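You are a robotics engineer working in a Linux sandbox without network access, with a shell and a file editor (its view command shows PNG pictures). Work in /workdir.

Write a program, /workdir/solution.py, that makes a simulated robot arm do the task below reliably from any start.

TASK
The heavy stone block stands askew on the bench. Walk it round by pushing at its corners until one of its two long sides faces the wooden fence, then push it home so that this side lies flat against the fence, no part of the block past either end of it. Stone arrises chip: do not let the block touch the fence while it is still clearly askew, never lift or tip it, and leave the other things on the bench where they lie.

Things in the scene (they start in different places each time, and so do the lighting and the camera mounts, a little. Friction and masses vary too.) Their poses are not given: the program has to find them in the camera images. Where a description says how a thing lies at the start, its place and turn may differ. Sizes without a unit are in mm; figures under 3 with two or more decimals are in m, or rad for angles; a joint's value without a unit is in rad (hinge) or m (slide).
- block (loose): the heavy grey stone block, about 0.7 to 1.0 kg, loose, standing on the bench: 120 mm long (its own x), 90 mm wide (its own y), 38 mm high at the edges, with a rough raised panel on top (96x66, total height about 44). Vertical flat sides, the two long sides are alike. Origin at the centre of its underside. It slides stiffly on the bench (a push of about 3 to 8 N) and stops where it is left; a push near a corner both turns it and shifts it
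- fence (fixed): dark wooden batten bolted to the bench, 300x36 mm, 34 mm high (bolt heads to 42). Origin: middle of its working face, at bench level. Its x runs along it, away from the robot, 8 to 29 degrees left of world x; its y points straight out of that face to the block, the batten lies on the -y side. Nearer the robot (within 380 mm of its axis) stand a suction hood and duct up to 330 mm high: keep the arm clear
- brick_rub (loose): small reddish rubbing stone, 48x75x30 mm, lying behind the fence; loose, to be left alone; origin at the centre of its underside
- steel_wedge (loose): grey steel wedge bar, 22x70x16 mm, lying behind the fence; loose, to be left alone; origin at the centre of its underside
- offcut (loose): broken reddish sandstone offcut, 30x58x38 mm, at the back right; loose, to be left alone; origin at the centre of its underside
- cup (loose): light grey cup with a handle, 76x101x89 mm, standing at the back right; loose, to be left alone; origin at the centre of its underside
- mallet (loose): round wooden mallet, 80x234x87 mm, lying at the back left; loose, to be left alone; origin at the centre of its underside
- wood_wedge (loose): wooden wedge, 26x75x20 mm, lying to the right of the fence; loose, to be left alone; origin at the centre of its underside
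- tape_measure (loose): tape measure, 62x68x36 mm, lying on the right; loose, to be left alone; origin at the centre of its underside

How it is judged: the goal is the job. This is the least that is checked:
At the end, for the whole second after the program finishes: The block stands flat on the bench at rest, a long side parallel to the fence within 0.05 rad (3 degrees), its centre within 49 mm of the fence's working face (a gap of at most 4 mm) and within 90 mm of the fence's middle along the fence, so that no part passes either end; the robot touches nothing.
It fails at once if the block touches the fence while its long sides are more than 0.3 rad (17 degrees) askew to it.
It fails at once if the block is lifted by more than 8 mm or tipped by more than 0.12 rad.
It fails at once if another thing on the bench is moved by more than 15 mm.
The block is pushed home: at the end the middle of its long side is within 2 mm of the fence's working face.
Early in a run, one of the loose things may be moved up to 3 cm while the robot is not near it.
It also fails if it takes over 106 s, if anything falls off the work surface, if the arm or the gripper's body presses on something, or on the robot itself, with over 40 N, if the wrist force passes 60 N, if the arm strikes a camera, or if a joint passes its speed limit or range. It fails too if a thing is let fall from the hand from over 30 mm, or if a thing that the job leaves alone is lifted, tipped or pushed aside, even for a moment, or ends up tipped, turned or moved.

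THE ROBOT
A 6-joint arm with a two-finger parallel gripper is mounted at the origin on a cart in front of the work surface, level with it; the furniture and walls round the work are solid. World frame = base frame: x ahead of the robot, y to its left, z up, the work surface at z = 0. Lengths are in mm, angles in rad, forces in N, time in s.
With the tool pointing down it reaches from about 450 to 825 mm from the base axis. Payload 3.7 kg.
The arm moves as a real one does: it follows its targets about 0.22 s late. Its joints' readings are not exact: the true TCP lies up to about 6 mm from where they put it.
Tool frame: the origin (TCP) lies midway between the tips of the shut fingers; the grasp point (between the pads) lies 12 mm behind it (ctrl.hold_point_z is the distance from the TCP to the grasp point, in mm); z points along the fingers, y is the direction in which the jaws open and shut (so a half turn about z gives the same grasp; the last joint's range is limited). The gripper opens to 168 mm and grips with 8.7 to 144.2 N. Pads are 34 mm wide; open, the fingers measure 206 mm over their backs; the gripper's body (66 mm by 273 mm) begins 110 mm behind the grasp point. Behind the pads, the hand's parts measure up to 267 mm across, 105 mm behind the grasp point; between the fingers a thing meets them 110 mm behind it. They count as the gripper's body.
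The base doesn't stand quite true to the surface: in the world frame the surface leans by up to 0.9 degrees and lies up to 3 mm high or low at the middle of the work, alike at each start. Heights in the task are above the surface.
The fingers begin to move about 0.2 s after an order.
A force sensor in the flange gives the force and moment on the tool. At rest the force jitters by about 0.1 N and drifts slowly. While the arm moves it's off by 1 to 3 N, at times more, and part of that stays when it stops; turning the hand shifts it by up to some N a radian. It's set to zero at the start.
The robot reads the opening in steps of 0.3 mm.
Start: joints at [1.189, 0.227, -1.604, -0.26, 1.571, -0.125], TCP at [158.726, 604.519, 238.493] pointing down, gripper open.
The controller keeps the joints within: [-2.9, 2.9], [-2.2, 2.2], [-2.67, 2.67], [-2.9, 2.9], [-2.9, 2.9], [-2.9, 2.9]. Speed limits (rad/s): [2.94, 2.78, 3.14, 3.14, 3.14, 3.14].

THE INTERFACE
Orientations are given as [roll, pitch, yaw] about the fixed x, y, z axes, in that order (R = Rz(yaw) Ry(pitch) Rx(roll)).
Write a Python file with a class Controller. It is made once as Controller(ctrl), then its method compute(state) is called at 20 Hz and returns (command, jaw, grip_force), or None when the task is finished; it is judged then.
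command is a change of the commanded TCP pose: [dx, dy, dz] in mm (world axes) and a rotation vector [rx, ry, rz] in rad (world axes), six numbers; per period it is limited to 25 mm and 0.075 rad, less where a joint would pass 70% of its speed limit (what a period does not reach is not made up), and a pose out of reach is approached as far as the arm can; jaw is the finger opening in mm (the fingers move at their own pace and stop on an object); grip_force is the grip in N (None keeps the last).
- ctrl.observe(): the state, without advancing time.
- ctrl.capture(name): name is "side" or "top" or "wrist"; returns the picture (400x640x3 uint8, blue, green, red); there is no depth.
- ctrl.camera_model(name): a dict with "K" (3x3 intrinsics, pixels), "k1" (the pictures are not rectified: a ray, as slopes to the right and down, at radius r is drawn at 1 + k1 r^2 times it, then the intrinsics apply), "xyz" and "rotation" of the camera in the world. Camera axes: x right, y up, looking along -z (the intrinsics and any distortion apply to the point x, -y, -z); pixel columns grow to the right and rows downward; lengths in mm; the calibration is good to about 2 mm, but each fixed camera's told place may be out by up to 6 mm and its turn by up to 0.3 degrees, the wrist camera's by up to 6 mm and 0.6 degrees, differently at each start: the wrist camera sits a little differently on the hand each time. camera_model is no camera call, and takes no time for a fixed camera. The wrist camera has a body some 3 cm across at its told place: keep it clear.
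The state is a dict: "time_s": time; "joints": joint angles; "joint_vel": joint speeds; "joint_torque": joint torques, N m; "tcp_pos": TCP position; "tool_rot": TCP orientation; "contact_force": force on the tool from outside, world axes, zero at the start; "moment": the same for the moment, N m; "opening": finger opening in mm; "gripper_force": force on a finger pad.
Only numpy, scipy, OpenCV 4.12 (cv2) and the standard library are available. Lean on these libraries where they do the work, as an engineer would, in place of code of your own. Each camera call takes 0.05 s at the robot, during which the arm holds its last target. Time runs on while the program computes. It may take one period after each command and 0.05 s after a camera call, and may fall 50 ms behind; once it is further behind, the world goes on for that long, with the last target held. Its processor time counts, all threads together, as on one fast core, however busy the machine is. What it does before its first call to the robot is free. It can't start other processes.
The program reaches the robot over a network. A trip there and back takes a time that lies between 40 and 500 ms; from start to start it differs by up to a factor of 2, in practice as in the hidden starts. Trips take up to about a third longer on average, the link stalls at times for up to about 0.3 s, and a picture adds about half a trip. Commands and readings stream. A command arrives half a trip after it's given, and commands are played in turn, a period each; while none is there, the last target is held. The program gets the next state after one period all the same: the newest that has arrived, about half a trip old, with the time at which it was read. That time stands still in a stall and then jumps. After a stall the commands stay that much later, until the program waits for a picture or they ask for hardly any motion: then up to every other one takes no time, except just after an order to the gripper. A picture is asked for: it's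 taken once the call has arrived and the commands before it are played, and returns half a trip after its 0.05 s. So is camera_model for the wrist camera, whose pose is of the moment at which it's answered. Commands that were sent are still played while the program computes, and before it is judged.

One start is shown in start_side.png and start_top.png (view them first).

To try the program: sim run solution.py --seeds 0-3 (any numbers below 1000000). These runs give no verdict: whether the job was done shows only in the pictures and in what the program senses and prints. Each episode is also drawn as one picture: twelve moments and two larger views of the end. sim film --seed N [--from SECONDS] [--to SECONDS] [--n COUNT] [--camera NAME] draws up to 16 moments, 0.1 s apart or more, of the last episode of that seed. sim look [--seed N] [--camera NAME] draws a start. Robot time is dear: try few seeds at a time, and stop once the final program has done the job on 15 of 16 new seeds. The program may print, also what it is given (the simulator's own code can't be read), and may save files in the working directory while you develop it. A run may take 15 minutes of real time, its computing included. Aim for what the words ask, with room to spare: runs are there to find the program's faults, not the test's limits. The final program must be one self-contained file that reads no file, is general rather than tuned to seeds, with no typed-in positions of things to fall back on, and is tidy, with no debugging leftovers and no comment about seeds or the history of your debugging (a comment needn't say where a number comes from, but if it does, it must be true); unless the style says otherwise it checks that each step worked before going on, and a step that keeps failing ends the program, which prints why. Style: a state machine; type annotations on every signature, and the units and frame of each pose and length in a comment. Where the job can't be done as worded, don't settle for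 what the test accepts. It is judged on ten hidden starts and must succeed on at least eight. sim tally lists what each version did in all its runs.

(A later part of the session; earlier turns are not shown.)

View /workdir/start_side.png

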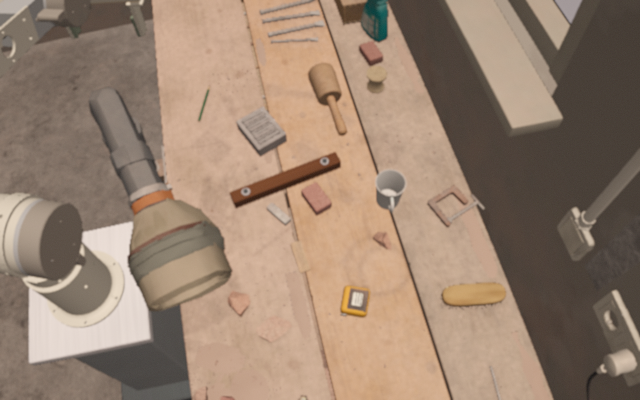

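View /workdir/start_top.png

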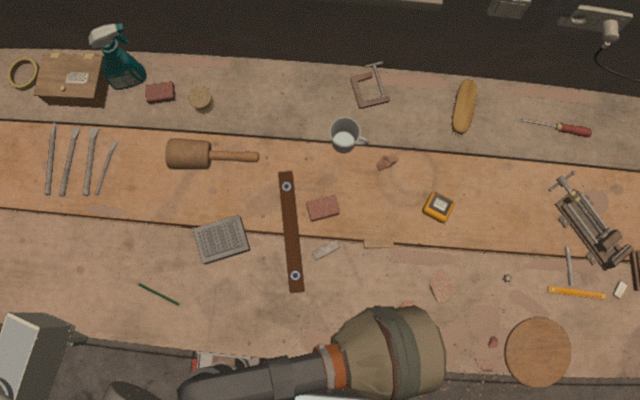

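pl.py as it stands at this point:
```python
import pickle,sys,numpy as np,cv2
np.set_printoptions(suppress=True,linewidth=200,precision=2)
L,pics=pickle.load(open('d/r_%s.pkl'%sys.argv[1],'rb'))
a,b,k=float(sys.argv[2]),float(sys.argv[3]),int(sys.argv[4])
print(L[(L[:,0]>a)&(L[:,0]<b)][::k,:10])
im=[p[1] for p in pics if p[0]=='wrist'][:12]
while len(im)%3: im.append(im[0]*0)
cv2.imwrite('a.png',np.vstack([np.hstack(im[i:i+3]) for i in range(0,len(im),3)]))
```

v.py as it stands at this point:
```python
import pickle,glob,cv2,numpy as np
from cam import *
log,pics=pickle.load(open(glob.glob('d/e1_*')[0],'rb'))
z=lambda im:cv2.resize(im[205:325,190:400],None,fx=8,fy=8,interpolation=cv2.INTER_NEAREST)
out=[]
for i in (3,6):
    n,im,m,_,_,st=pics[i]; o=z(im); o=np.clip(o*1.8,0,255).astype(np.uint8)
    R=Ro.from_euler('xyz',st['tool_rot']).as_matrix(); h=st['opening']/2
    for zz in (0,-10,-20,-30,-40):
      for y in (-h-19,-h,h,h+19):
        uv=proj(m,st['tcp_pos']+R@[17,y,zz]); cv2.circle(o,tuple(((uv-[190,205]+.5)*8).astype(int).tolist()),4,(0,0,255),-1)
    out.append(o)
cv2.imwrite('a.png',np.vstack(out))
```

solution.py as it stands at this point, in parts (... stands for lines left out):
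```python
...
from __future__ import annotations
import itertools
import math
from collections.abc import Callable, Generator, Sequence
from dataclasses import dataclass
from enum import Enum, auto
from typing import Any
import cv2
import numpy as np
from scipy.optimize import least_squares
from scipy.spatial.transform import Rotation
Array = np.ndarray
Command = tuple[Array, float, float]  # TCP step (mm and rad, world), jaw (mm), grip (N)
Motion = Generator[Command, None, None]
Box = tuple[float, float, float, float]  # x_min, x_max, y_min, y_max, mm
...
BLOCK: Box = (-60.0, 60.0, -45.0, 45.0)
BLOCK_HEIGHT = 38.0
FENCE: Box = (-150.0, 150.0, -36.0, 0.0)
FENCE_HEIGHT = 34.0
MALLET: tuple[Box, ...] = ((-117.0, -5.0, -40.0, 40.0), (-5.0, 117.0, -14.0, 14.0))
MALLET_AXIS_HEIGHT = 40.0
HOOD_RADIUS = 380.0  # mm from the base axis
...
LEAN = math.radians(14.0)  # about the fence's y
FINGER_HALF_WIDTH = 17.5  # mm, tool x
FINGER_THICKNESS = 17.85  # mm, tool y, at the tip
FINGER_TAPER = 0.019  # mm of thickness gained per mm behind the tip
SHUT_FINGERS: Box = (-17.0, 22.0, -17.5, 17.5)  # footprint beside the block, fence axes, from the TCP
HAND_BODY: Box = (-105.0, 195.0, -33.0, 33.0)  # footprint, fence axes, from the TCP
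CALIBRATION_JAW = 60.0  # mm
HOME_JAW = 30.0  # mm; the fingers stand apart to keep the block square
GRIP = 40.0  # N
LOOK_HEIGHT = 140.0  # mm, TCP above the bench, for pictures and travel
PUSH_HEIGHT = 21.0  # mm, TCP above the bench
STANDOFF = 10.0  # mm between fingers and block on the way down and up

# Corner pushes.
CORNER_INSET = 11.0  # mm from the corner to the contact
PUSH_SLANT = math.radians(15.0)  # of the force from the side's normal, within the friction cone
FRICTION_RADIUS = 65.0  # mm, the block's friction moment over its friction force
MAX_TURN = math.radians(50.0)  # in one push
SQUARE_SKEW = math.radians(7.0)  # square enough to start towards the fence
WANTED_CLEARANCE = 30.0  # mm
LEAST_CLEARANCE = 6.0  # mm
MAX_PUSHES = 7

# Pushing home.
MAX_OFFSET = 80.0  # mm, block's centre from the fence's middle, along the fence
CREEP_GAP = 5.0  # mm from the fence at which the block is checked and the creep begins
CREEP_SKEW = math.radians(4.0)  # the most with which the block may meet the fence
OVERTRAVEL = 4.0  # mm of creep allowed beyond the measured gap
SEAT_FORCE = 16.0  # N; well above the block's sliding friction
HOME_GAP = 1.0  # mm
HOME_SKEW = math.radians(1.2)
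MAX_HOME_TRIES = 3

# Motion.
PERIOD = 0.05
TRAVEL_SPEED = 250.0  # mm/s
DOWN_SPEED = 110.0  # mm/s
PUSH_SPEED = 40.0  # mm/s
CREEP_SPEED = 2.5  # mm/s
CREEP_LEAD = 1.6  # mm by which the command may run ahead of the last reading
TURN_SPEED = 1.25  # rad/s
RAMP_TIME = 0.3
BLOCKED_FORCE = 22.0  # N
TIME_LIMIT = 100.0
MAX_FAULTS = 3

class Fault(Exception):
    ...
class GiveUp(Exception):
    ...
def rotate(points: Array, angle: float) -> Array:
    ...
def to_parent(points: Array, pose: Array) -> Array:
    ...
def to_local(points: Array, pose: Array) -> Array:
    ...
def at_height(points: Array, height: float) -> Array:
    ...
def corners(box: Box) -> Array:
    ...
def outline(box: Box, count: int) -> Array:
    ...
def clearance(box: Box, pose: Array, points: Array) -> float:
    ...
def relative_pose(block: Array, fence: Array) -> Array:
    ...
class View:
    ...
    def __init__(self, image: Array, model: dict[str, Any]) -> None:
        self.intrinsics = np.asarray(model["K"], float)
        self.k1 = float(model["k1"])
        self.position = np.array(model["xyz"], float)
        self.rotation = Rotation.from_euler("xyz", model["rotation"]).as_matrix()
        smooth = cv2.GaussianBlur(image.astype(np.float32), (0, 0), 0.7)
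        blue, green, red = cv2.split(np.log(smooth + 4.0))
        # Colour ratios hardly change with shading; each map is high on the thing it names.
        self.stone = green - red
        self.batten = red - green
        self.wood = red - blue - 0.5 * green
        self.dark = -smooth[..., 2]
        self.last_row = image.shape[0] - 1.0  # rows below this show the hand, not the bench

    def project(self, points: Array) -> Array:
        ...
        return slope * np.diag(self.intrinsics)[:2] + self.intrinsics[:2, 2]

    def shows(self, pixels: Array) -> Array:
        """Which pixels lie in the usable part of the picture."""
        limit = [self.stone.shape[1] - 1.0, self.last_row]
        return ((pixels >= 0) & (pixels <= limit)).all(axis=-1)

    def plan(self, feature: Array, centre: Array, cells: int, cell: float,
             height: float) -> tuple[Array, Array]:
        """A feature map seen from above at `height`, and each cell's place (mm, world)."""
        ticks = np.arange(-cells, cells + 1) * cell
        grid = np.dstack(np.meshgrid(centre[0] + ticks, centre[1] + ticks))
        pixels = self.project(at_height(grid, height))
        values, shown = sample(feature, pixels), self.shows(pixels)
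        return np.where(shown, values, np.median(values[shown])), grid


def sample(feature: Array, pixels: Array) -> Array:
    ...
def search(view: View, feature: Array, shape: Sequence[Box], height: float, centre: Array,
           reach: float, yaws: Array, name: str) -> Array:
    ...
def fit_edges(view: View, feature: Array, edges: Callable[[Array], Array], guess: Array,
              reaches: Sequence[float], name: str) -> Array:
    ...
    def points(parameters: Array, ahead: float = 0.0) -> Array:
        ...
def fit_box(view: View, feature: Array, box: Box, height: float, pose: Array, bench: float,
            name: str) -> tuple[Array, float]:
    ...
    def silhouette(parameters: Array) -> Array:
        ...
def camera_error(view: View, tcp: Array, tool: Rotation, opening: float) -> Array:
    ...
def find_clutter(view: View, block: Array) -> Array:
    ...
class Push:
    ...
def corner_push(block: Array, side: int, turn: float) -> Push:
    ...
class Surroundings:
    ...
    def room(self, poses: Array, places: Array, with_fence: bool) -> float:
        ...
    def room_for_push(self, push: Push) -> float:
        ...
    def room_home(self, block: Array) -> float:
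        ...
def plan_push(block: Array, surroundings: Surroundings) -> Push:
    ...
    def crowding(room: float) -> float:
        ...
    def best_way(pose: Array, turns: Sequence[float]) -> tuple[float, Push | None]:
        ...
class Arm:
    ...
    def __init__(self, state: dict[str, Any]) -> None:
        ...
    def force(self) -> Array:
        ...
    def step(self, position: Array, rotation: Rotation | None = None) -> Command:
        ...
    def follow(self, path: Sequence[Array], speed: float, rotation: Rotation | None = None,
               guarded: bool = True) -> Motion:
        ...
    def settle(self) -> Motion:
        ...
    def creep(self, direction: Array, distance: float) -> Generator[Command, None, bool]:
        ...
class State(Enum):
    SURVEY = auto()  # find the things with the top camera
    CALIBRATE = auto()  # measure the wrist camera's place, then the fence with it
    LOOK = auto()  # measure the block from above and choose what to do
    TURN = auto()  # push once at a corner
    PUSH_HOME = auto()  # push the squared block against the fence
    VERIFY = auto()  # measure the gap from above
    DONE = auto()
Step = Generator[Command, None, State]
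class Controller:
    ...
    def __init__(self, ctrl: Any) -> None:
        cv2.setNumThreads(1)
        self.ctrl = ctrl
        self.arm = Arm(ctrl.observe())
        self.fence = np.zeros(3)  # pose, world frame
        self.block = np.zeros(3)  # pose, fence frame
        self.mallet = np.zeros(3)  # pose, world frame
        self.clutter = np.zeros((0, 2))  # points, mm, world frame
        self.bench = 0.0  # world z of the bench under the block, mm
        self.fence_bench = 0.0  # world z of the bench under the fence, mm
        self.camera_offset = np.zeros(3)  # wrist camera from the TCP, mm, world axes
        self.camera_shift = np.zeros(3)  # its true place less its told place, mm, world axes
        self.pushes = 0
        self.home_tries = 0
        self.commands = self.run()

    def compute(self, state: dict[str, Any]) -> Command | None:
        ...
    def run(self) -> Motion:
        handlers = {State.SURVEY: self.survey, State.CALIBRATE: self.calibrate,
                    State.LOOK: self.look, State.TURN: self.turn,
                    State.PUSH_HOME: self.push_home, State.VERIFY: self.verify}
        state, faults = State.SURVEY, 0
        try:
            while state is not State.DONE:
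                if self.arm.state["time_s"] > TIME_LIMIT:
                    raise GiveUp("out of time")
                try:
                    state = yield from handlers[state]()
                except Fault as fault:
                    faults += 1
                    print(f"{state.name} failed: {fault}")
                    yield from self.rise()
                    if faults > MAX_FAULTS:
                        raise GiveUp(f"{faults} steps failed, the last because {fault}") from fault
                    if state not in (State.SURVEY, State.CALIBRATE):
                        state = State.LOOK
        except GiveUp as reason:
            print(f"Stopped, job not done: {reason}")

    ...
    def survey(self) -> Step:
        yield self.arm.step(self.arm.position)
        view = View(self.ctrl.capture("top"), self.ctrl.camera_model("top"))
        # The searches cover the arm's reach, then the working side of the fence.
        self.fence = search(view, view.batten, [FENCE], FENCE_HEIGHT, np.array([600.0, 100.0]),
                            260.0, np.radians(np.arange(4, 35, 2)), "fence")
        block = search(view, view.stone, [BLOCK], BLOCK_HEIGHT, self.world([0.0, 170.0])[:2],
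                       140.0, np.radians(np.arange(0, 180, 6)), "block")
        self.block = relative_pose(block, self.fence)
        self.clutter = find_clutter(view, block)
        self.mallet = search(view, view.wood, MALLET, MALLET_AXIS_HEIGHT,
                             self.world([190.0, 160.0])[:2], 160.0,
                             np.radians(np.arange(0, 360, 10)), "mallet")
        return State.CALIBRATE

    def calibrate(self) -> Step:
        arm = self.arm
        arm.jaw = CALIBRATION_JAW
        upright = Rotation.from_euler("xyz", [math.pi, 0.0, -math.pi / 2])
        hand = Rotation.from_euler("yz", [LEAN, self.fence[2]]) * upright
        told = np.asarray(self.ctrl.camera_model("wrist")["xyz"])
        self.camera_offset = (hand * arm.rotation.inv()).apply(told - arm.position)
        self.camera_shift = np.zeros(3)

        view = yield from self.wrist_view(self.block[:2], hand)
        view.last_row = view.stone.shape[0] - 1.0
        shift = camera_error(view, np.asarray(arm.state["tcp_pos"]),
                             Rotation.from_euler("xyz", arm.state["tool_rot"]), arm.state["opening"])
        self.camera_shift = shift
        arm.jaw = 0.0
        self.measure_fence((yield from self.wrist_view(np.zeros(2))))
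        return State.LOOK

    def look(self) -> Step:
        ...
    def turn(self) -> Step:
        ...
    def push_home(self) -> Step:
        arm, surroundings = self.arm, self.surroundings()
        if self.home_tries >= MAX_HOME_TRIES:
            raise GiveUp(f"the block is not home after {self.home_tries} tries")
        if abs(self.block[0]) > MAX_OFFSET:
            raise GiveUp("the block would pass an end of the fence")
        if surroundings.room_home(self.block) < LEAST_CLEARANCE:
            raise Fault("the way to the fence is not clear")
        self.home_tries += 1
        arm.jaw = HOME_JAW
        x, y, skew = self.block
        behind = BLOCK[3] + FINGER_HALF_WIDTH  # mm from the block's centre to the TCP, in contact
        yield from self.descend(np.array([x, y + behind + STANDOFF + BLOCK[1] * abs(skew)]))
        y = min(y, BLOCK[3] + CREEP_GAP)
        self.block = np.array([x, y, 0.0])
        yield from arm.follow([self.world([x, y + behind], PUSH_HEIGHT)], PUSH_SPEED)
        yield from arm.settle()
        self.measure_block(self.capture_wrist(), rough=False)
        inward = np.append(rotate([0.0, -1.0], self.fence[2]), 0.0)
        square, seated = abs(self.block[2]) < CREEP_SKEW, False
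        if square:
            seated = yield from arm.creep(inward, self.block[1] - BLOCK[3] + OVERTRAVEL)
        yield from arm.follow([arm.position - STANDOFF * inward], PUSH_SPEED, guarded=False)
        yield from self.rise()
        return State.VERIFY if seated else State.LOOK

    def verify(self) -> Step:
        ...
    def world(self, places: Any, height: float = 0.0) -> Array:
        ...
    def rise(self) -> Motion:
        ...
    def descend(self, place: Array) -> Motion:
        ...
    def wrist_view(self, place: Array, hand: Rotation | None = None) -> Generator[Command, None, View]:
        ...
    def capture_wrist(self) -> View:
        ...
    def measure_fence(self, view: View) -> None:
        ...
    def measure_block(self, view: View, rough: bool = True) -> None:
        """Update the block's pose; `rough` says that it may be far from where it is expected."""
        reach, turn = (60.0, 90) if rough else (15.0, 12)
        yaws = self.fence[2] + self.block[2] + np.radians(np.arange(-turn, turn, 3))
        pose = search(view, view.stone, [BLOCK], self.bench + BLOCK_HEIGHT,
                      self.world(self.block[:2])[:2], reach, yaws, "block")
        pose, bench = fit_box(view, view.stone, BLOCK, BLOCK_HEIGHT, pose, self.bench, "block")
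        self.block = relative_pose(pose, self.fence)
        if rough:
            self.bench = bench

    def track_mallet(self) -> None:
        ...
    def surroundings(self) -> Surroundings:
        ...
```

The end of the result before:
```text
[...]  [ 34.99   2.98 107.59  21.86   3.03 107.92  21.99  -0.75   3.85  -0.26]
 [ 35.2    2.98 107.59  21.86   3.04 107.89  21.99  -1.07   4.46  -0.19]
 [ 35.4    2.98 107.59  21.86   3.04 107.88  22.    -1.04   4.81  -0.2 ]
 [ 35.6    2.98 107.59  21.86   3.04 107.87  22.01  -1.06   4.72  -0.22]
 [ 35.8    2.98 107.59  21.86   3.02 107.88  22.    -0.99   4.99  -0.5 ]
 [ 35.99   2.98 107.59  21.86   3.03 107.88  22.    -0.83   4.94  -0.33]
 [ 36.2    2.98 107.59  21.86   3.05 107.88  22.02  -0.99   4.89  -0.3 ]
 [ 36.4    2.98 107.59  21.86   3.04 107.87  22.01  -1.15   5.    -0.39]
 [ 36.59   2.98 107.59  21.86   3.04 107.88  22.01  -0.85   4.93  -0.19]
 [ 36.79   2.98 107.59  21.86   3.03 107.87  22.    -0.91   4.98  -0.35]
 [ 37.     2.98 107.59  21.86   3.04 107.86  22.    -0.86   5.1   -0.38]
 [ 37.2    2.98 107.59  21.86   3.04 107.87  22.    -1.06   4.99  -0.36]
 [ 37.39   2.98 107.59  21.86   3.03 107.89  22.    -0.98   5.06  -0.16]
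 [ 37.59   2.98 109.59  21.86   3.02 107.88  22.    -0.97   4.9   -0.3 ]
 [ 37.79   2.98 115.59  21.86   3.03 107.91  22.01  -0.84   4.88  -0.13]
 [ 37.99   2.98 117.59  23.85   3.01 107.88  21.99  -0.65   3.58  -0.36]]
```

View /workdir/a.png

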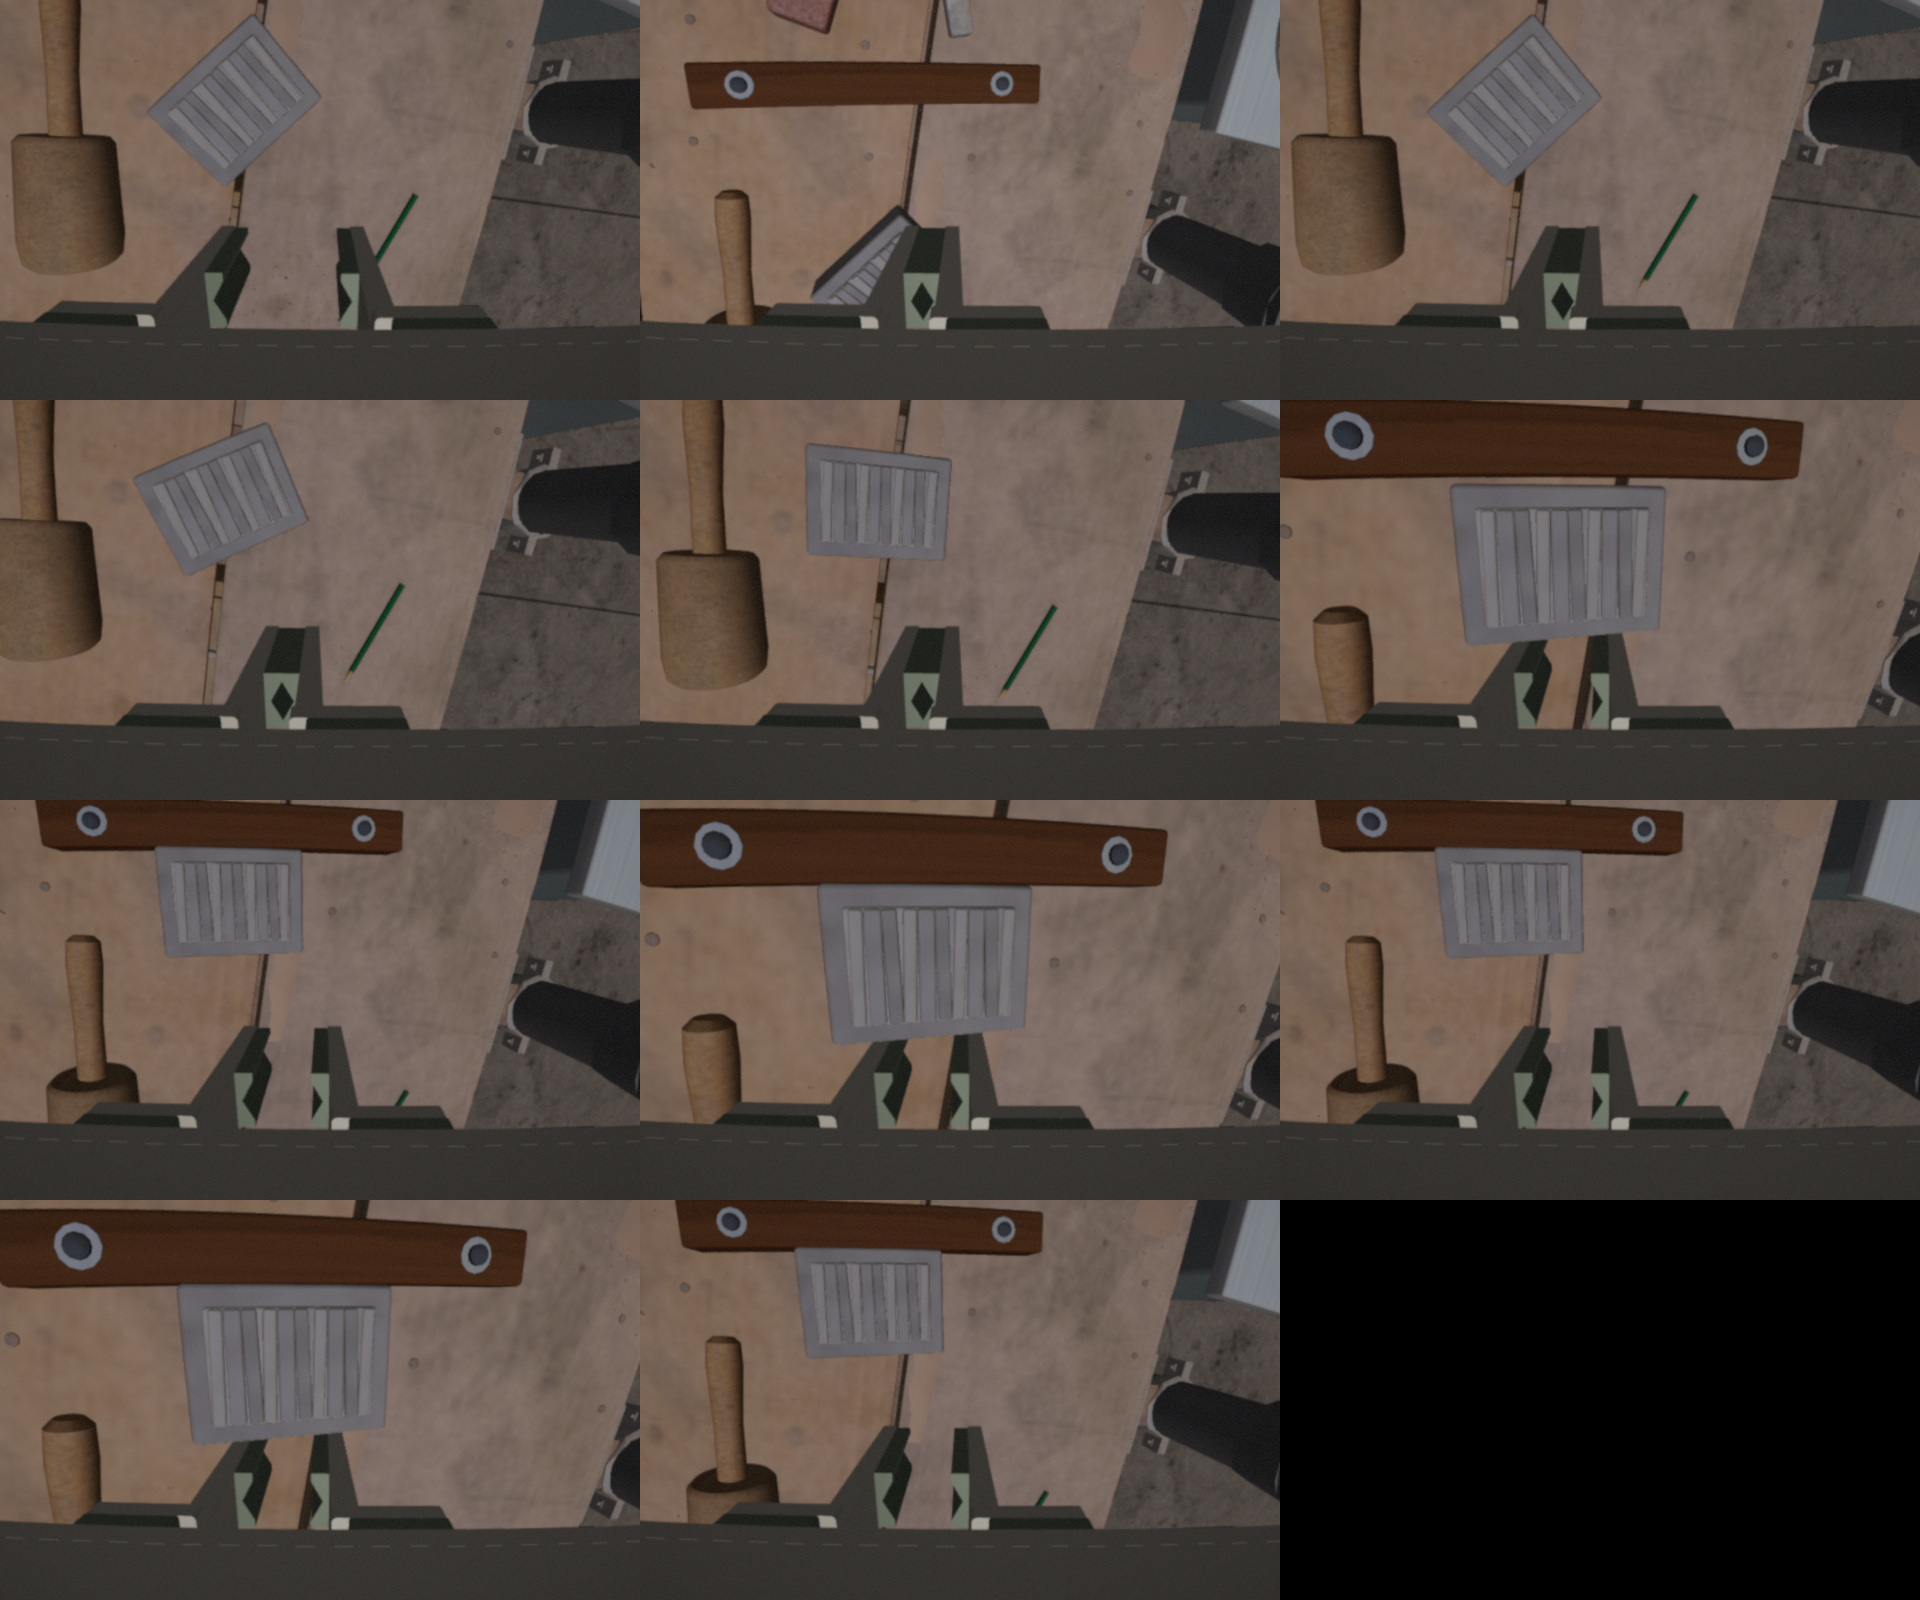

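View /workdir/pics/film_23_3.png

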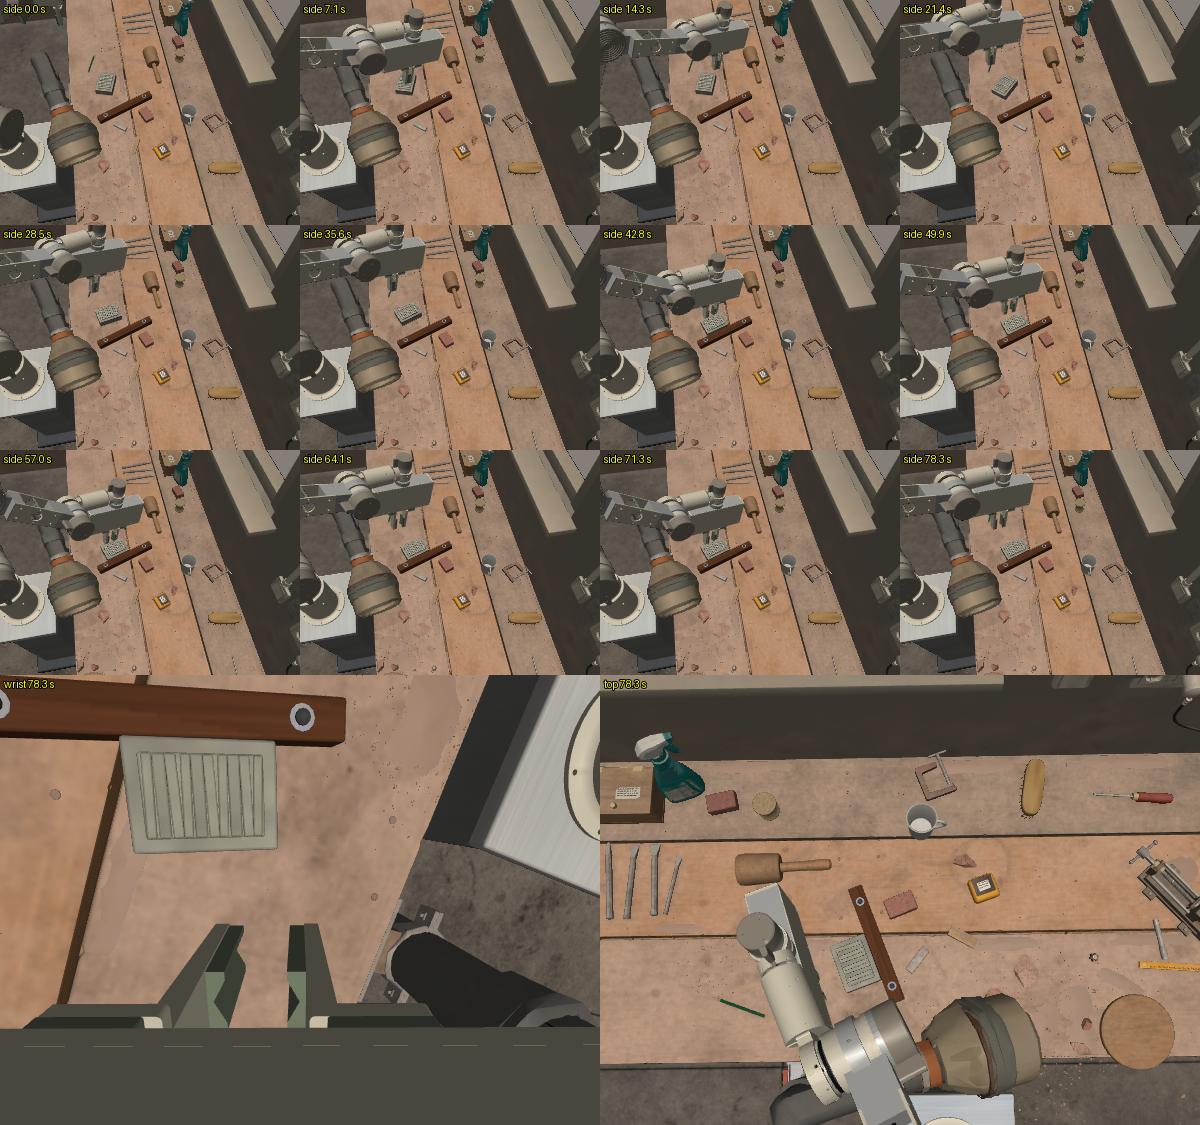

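```bash
cd /workdir; python3 - <<'E'
s=open('solution.py').read()
def R(a,b):
    global s
    assert s.count(a)==1,a
    s=s.replace(a,b)
R("FRICTION_RADIUS = 65.0","FRICTION_RADIUS = 51.0")
R("SEAT_FORCE = 16.0  # N; well above","SEAT_FORCE = 13.0  # N; well above")
R("CREEP_SPEED = 2.5","CREEP_SPEED = 2.0")
R("CREEP_LEAD = 1.6","CREEP_LEAD = 1.5")
R('''        smooth = cv2.GaussianBlur(image.astype(np.float32), (0, 0), 0.7)
        blue, green, red = cv2.split(np.log(smooth + 4.0))
''','''        self.colour = cv2.GaussianBlur(image.astype(np.float32), (0, 0), 0.7) + 4.0
        blue, green, red = cv2.split(np.log(self.colour))
''')
R("-smooth[..., 2]","-self.colour[..., 2]")
R('''    def plan(self, feature''','''    def hue_of(self, point: Array) -> Array:
        """A map that is zero on the hue seen at a point (mm, world) and negative on redder ones.

        Being a difference and not a ratio, it hardly tells the dark fence from the bench.
        """
        stone, _ = self.plan(self.stone, point[:2], 8, 3.0, point[2])
        return self.colour[..., 1] * math.exp(-np.median(stone)) - self.colour[..., 2]

    def plan(self, feature''')
R('''        pose, bench = fit_box(view, view.stone, BLOCK,''','''        hue = view.hue_of(at_height(pose[:2], self.bench + BLOCK_HEIGHT))
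        pose, bench = fit_box(view, hue, BLOCK,''')
R('''            seated = yield from arm.creep(inward, self.block[1] - BLOCK[3] + OVERTRAVEL)
''','''            seated = yield from arm.creep(inward, y - BLOCK[3] + OVERTRAVEL)
''')
R("beyond the measured gap","beyond where the fence is expected")
R('''                    if state not in (State.SURVEY, State.CALIBRATE):
                        state = State.LOOK
''','''                    pushing = state in (State.TURN, State.PUSH_HOME)
                    state = State.LOOK if pushing else State.SURVEY
''')
R('''        yield self.arm.step(self.arm.position)
        view''','''        yield from self.arm.follow([self.parking], TRAVEL_SPEED)
        view''')
R('''        self.fence = np.zeros(3)  # pose''','''        self.parking = self.arm.position  # TCP, mm, world frame; out of the top camera's way
        self.fence = np.zeros(3)  # pose''')
R('''        told = np.asarray(self.ctrl.camera_model("wrist")["xyz"])
''','''        yield from arm.settle()
        told = np.asarray(self.ctrl.camera_model("wrist")["xyz"])
''')
R('''        shift = camera_error(view, np.asarray(arm.state["tcp_pos"]),
                             Rotation.from_euler("xyz", arm.state["tool_rot"]), arm.state["opening"])
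        self.camera_shift = shift
''','''        tool = Rotation.from_euler("xyz", arm.state["tool_rot"])
        self.camera_shift = camera_error(view, arm.state["tcp_pos"], tool, arm.state["opening"])
''')
open('solution.py','w').write(s)
E
cat > t3.py <<'E'
import pickle,sys
from solution import *
for f,F,sh,b in ((1407,[568.695,202.515,.179],[1.3,-4.5,.2],[6,46,0]),(1408,[502.615,182.882,.354],[-1,-.6,-2.3],[-27,46,0])):
    L,pics=pickle.load(open('d/r_%d.pkl'%f,'rb')); F=np.array(F)
    for n,im,m,p,_,st in [p for p in pics if p[0]=='wrist'][-6:]:
        v=View(im,m); v.position+=sh; v.last_row=222
        pose=np.append(to_parent(b[:2],F),F[2])
        q,z=fit_box(v,v.hue_of(at_height(pose[:2],39)),BLOCK,38,pose,1,'b')
        r=relative_pose(q,F); print(p[2].round(),r[:2].round(2),np.degrees(r[2]).round(2),round(z,1))
E
python3 t3.py; cat solution.py dbg.txt > dbg.py; sim run dbg.py --seeds 0-1,4-5 | grep -v "Block at"
```

```text
22.0 [ 7.7  50.46] -0.58 2.4
141.0 [ 6.63 45.57] -0.48 1.6
22.0 [ 7.66 45.09] -0.39 2.7
141.0 [ 6.41 45.37] -0.21 1.6
22.0 [ 7.53 44.91] -0.24 2.6
141.0 [ 6.28 45.16] -0.08 1.5
22.0 [-27.87  50.38] -0.36 2.3
141.0 [-27.54  45.62] -0.2 2.8
23.0 [-27.86  44.51] -0.2 2.3
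142.0 [-27.6   45.15] -0.07 2.7
23.0 [-27.92  44.23] -0.02 2.3
142.0 [-27.64  45.09] -0.07 2.5
seed 0: ran (76.03 s, 1.93 s of it while the program computed)
  peaks (forces smoothed over 0.04 s; joint_speed as a share of its limit): {'wrist_N': 8.52, 'joint_speed': 0.3}
  printed:
       t 10.3 [ 14.7 177.8] -64.49 bench 3.0 2.2 shift [ 0.9 -3.7 -2.1] F [5.52342e+02 1.66345e+02 1.58000e-01] M [691. 381.   5.]
       plan [ 23. 158.] room 38 from [-79.  57.] to skew -42
       t 18.1 [ 24. 160.] -41.45 bench 2.9 2.2 shift [ 0.9 -3.7 -2.1] F [5.52342e+02 1.66345e+02 1.58000e-01] M [685. 372.   5.]
       plan [  6. 135.] room 35 from [10. 84.] to skew 0
       t 26.4 [  9.7 136.8] 1.23 bench 2.7 2.2 shift [ 0.9 -3.7 -2.1] F [5.52342e+02 1.66345e+02 1.58000e-01] M [685. 372.   5.]
       t 33.2 [ 7.4 50.4] -0.99 bench 2.7 2.2 shift [ 0.9 -3.7 -2.1] F [5.52342e+02 1.66345e+02 1.58000e-01] M [685. 372.   5.]
       t 46.5 [ 7.9 45.7] -0.8 bench 3.1 2.2 shift [ 0.9 -3.7 -2.1] F [5.52342e+02 1.66345e+02 1.58000e-01] M [685. 372.   5.]
       t 50.9 [ 7.2 44.8] -0.76 bench 3.1 2.2 shift [ 0.9 -3.7 -2.1] F [5.52342e+02 1.66345e+02 1.58000e-01] M [685. 369.   5.]
       t 59.9 [ 7.8 45.6] -0.6 bench 3.0 2.2 shift [ 0.9 -3.7 -2.1] F [5.52342e+02 1.66345e+02 1.58000e-01] M [685. 369.   5.]
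       t 64.3 [ 7.1 44.5] -0.53 bench 3.0 2.2 shift [ 0.9 -3.7 -2.1] F [5.52342e+02 1.66345e+02 1.58000e-01] M [685. 369.   5.]
       t 73.2 [ 7.7 45.5] -0.45 bench 3.0 2.2 shift [ 0.9 -3.7 -2.1] F [5.52342e+02 1.66345e+02 1.58000e-01] M [685. 369.   5.]
    Stopped, job not done: the block is not home after 3 tries
       file 1502
seed 1: ran (26.52 s, 1.89 s of it while the program computed)
  peaks (forces smoothed over 0.04 s; joint_speed as a share of its limit): {'wrist_N': 2.08, 'joint_speed': 0.32}
  printed:
    CALIBRATE failed: the fingers are not where the wrist camera should see them
    CALIBRATE failed: the fingers are not where the wrist camera should see them
    CALIBRATE failed: the fingers are not where the wrist camera should see them
    CALIBRATE failed: the fingers are not where the wrist camera should see them
    Stopped, job not done: 4 steps failed, the last because the fingers are not where the wrist camera should see them
       file 1503
seed 4: ran (79.75 s, 1.81 s of it while the program computed)
  peaks (forces smoothed over 0.04 s; joint_speed as a share of its limit): {'wrist_N': 9.85, 'joint_speed': 0.31}
  printed:
       t 11.2 [  5.4 161.4] 53.77 bench 2.8 2.0 shift [0.6 0.4 4.4] F [5.23789e+02 2.29285e+02 1.84000e-01] M [681. 363.   5.]
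       plan [ -7. 169.] room 42 from [ 24. -84.] to skew 35
       t 20.3 [ -4.4 168.7] 34.34 bench 2.4 2.0 shift [0.6 0.4 4.4] F [5.23789e+02 2.29285e+02 1.84000e-01] M [684. 354.   5.]
       plan [  9. 147.] room 45 from [-7. 82.] to skew 0
       t 29.0 [  6.1 149.4] -1.85 bench 2.6 2.0 shift [0.6 0.4 4.4] F [5.23789e+02 2.29285e+02 1.84000e-01] M [684. 354.   5.]
       t 36.3 [ 7.  43.7] -0.14 bench 2.6 2.0 shift [0.6 0.4 4.4] F [5.23789e+02 2.29285e+02 1.84000e-01] M [684. 354.   5.]
       t 50.0 [ 6.9 44.8] -0.08 bench 2.3 2.0 shift [0.6 0.4 4.4] F [5.23789e+02 2.29285e+02 1.84000e-01] M [684. 354.   5.]
       t 54.8 [ 6.9 43.6] -0.02 bench 2.3 2.0 shift [0.6 0.4 4.4] F [5.23789e+02 2.29285e+02 1.84000e-01] M [684. 354.   5.]
       t 63.2 [ 6.8 44.7] 0.06 bench 2.3 2.0 shift [0.6 0.4 4.4] F [5.23789e+02 2.29285e+02 1.84000e-01] M [684. 354.   5.]
       t 68.0 [ 6.8 43.5] 0.05 bench 2.3 2.0 shift [0.6 0.4 4.4] F [5.23789e+02 2.29285e+02 1.84000e-01] M [684. 354.   5.]
       t 76.4 [ 6.8 44.7] 0.02 bench 2.3 2.0 shift [0.6 0.4 4.4] F [5.23789e+02 2.29285e+02 1.84000e-01] M [684. 354.   5.]
    Stopped, job not done: the block is not home after 3 tries
       file 1504
seed 5: ran (71.68 s, 1.56 s of it while the program computed)
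  peaks (forces smoothed over 0.04 s; joint_speed as a share of its limit): {'wrist_N': 9.48, 'joint_speed': 0.31}
  printed:
       t 11.4 [-23.7 161.5] 39.38 bench 2.9 2.7 shift [0.4 4.1 2.4] F [5.49585e+02 2.27222e+02 2.46000e-01] M [716. 391.   5.]
       plan [ -7. 137.] room 88 from [-13.  83.] to skew 0
       t 20.5 [-10.7 138.7] -2.28 bench 3.2 2.7 shift [0.4 4.1 2.4] F [5.49585e+02 2.27222e+02 2.46000e-01] M [716. 382.   5.]
       t 27.6 [-8.7 50.4] -0.42 bench 3.2 2.7 shift [0.4 4.1 2.4] F [5.49585e+02 2.27222e+02 2.46000e-01] M [716. 382.   5.]
       t 41.3 [-9.5 44.9] -0.13 bench 3.2 2.7 shift [0.4 4.1 2.4] F [5.49585e+02 2.27222e+02 2.46000e-01] M [716. 382.   5.]
       t 46.2 [-8.9 44.7] -0.11 bench 3.2 2.7 shift [0.4 4.1 2.4] F [5.49585e+02 2.27222e+02 2.46000e-01] M [716. 382.   5.]
       t 55.0 [-9.5 44.6] 0.03 bench 2.8 2.7 shift [0.4 4.1 2.4] F [5.49585e+02 2.27222e+02 2.46000e-01] M [716. 382.   5.]
       t 60.0 [-9.  44.6] 0.02 bench 2.8 2.7 shift [0.4 4.1 2.4] F [5.49585e+02 2.27222e+02 2.46000e-01] M [716. 382.   5.]
       t 68.3 [-9.6 44.6] 0.05 bench 2.9 2.7 shift [0.4 4.1 2.4] F [5.49585e+02 2.27222e+02 2.46000e-01] M [716. 382.   5.]
    Stopped, job not done: the block is not home after 3 tries
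       file 1505
seed 0 drawn, picture: /workdir/pics/film_27_0.png
seed 1 drawn, picture: /workdir/pics/film_27_1.png
seed 4 drawn, picture: /workdir/pics/film_27_4.png
seed 5 drawn, picture: /workdir/pics/film_27_5.png
4 run
```

```bash
cd /workdir; python3 pl.py 1504 35 48 6;python3 pl.py 1502 35 44 8; cat > v.py <<'E'
import pickle
from solution import *
L,a=pickle.load(open('d/r_1503.pkl','rb')); L,b=pickle.load(open('d/r_1504.pkl','rb'))
a=[p for p in a if p[0]=='wrist']; b=[p for p in b if p[0]=='wrist']
v=View(*b[5][1:3]); h=v.hue_of(at_height(to_parent([7,50],np.array([523.8,229.3,.184])),40))
cv2.imwrite('a.png',np.vstack([np.hstack([a[0][1],b[5][1]]),np.hstack([cv2.merge([np.clip(200+3*h,0,255).astype(np.uint8)]*3),b[6][1]])]))
E
python3 v.py
```

View /workdir/a.png

```text
[[ 35.03   6.12 129.4   23.61   6.23 155.7   23.75   0.35   1.41  -2.19]
 [ 35.33   6.12 117.47  23.61   6.25 144.11  23.76   0.25   1.61  -3.09]
 [ 35.62   6.12 112.5   23.61   6.25 132.19  23.77   0.18   1.39  -1.94]
 [ 35.92   6.12 112.5   23.61   6.25 120.34  23.78   0.11   1.33  -2.24]
 [ 36.23   6.12 112.5   23.61   6.32 113.49  23.83   0.64   1.79  -2.67]
 [ 37.53   6.12 112.    23.61   6.25 112.65  23.79   0.6    2.24  -0.76]
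 [ 37.83   6.12 111.4   23.61   6.25 112.66  23.8    0.72   2.33  -0.98]
 [ 38.14   6.12 110.8   23.61   6.21 112.21  23.79   0.4    2.12  -0.08]
 [ 38.44   6.12 110.2   23.61   6.2  111.66  23.77   0.53   1.66   0.42]
 [ 38.73   6.12 109.6   23.61   6.22 111.05  23.76   0.46   2.22   0.17]
 [ 39.03   6.12 109.    23.61   6.23 110.46  23.77   0.08   2.38   0.02]
 [ 39.34   6.12 108.4   23.61   6.22 109.82  23.75   0.19   2.61   0.07]
 [ 39.64   6.12 107.8   23.61   6.21 109.24  23.75   0.58   2.72   0.07]
 [ 39.93   6.12 107.2   23.61   6.21 108.65  23.75   0.06   2.92   0.23]
 [ 40.23   6.12 106.6   23.61   6.21 108.04  23.74   0.39   2.82   0.34]
 [ 40.54   6.12 106.    23.61   6.22 107.42  23.76  -0.17   2.06   0.2 ]
 [ 40.84   6.12 105.4   23.61   6.2  106.82  23.73   0.17   2.     0.36]
 [ 41.14   6.12 105.07  23.61   6.11 106.57  23.76  -0.36   5.23  -0.46]
 [ 41.43   6.12 104.99  23.61   5.98 106.49  23.76  -0.39   6.52  -0.74]
 [ 41.74   6.12 104.96  23.61   5.92 106.46  23.8    0.06   7.29  -0.96]
 [ 42.03   6.12 104.94  23.61   5.9  106.45  23.82  -0.03   7.4   -0.84]
 [ 42.34   6.12 104.94  23.61   5.88 106.44  23.8   -0.08   7.5   -0.81]
 [ 42.63   6.12 104.92  23.61   5.88 106.42  23.81   0.12   7.52  -0.86]
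 [ 42.94   6.12 104.92  23.61   5.89 106.44  23.82   0.11   7.5   -0.84]
 [ 43.24   6.12 104.92  23.61   5.88 106.43  23.81   0.13   7.62  -1.01]
 [ 43.54   6.12 104.92  23.61   5.88 106.43  23.82   0.15   7.32  -0.96]
 [ 43.83   6.12 104.92  23.61   5.88 106.43  23.82   0.15   7.55  -0.9 ]
 [ 44.14   6.12 104.92  23.61   5.87 106.44  23.82   0.16   7.52  -0.9 ]
 [ 44.44   6.12 104.92  23.61   5.88 106.45  23.82   0.08   7.55  -1.1 ]
 [ 44.74   6.12 104.92  23.61   5.88 106.43  23.82   0.05   7.61  -1.06]
 [ 45.03   6.12 104.92  23.61   5.86 106.44  23.82   0.01   7.69  -1.06]
 [ 45.33   6.12 104.92  23.61   5.87 106.44  23.82   0.04   7.58  -1.  ]
 [ 45.64   6.12 104.92  23.61   5.88 106.45  23.83  -0.04   7.51  -1.08]
 [ 45.94   6.12 104.92  23.61   5.87 106.45  23.81  -0.05   7.64  -0.76]
 [ 46.24   6.12 104.92  23.61   5.87 106.44  23.81  -0.14   7.68  -0.86]
 [ 46.54   6.12 104.92  23.61   5.87 106.43  23.81   0.05   7.43  -1.16]
 [ 46.83   6.12 104.92  23.61   5.87 106.43  23.8    0.07   7.55  -0.96]
 [ 47.14   6.12 104.92  23.61   5.86 106.44  23.81  -0.11   7.55  -0.8 ]
 [ 47.44   6.12 106.59  23.61   5.87 106.43  23.82   0.05   7.42  -1.23]
 [ 47.74   6.12 114.09  23.61   5.86 106.45  23.8    0.06   7.36  -0.98]]
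[[ 35.03   9.71 110.2   23.69   9.8  111.42  23.83   0.66   3.93   0.44]
 [ 35.43   9.71 109.4   23.69   9.78 110.63  23.81   0.68   3.33   0.27]
 [ 35.83   9.71 108.6   23.69   9.78 109.82  23.81  -0.06   3.45   0.44]
 [ 36.23   9.71 107.8   23.69   9.77 109.02  23.8    0.7    3.54   0.67]
 [ 36.63   9.71 107.    23.69   9.77 108.2   23.8    0.12   3.83   0.6 ]
 [ 37.03   9.71 106.25  23.69   9.69 107.75  23.8    0.14   6.5   -0.06]
 [ 37.43   9.71 106.16  23.69   9.56 107.66  23.83  -0.04   8.16   0.42]
 [ 37.83   9.71 106.12  23.69   9.53 107.62  23.86   0.05   8.64  -0.07]
 [ 38.23   9.71 106.12  23.69   9.52 107.63  23.87  -0.04   8.66   0.18]
 [ 38.63   9.71 106.11  23.69   9.52 107.63  23.86   0.05   8.84   0.23]
 [ 39.03   9.71 106.11  23.69   9.51 107.63  23.86   0.11   8.63   0.16]
 [ 39.43   9.71 106.11  23.69   9.51 107.62  23.84   0.2    8.61   0.27]
 [ 39.83   9.71 106.11  23.69   9.49 107.63  23.85   0.3    8.84   0.16]
 [ 40.23   9.71 106.11  23.69   9.51 107.62  23.85   0.27   8.79   0.2 ]
 [ 40.63   9.71 106.11  23.69   9.51 107.61  23.84  -0.03   8.97   0.35]
 [ 41.03   9.71 106.11  23.69   9.5  107.63  23.84  -0.04   8.98   0.31]
 [ 41.43   9.71 106.11  23.69   9.5  107.62  23.84   0.17   8.92   0.12]
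 [ 41.83   9.71 106.11  23.69   9.53 107.61  23.86   0.21   8.92   0.3 ]
 [ 42.23   9.71 106.11  23.69   9.51 107.63  23.85   0.13   8.89   0.41]
 [ 42.63   9.71 106.11  23.69   9.51 107.63  23.86   0.03   8.85   0.19]
 [ 43.03   9.71 106.11  23.69   9.51 107.63  23.84   0.08   8.91   0.42]
 [ 43.43   9.71 106.11  23.69   9.51 107.62  23.84   0.3    9.16   0.13]
 [ 43.83   9.71 106.11  23.69   9.51 107.63  23.86   0.31   9.15   0.4 ]]
```

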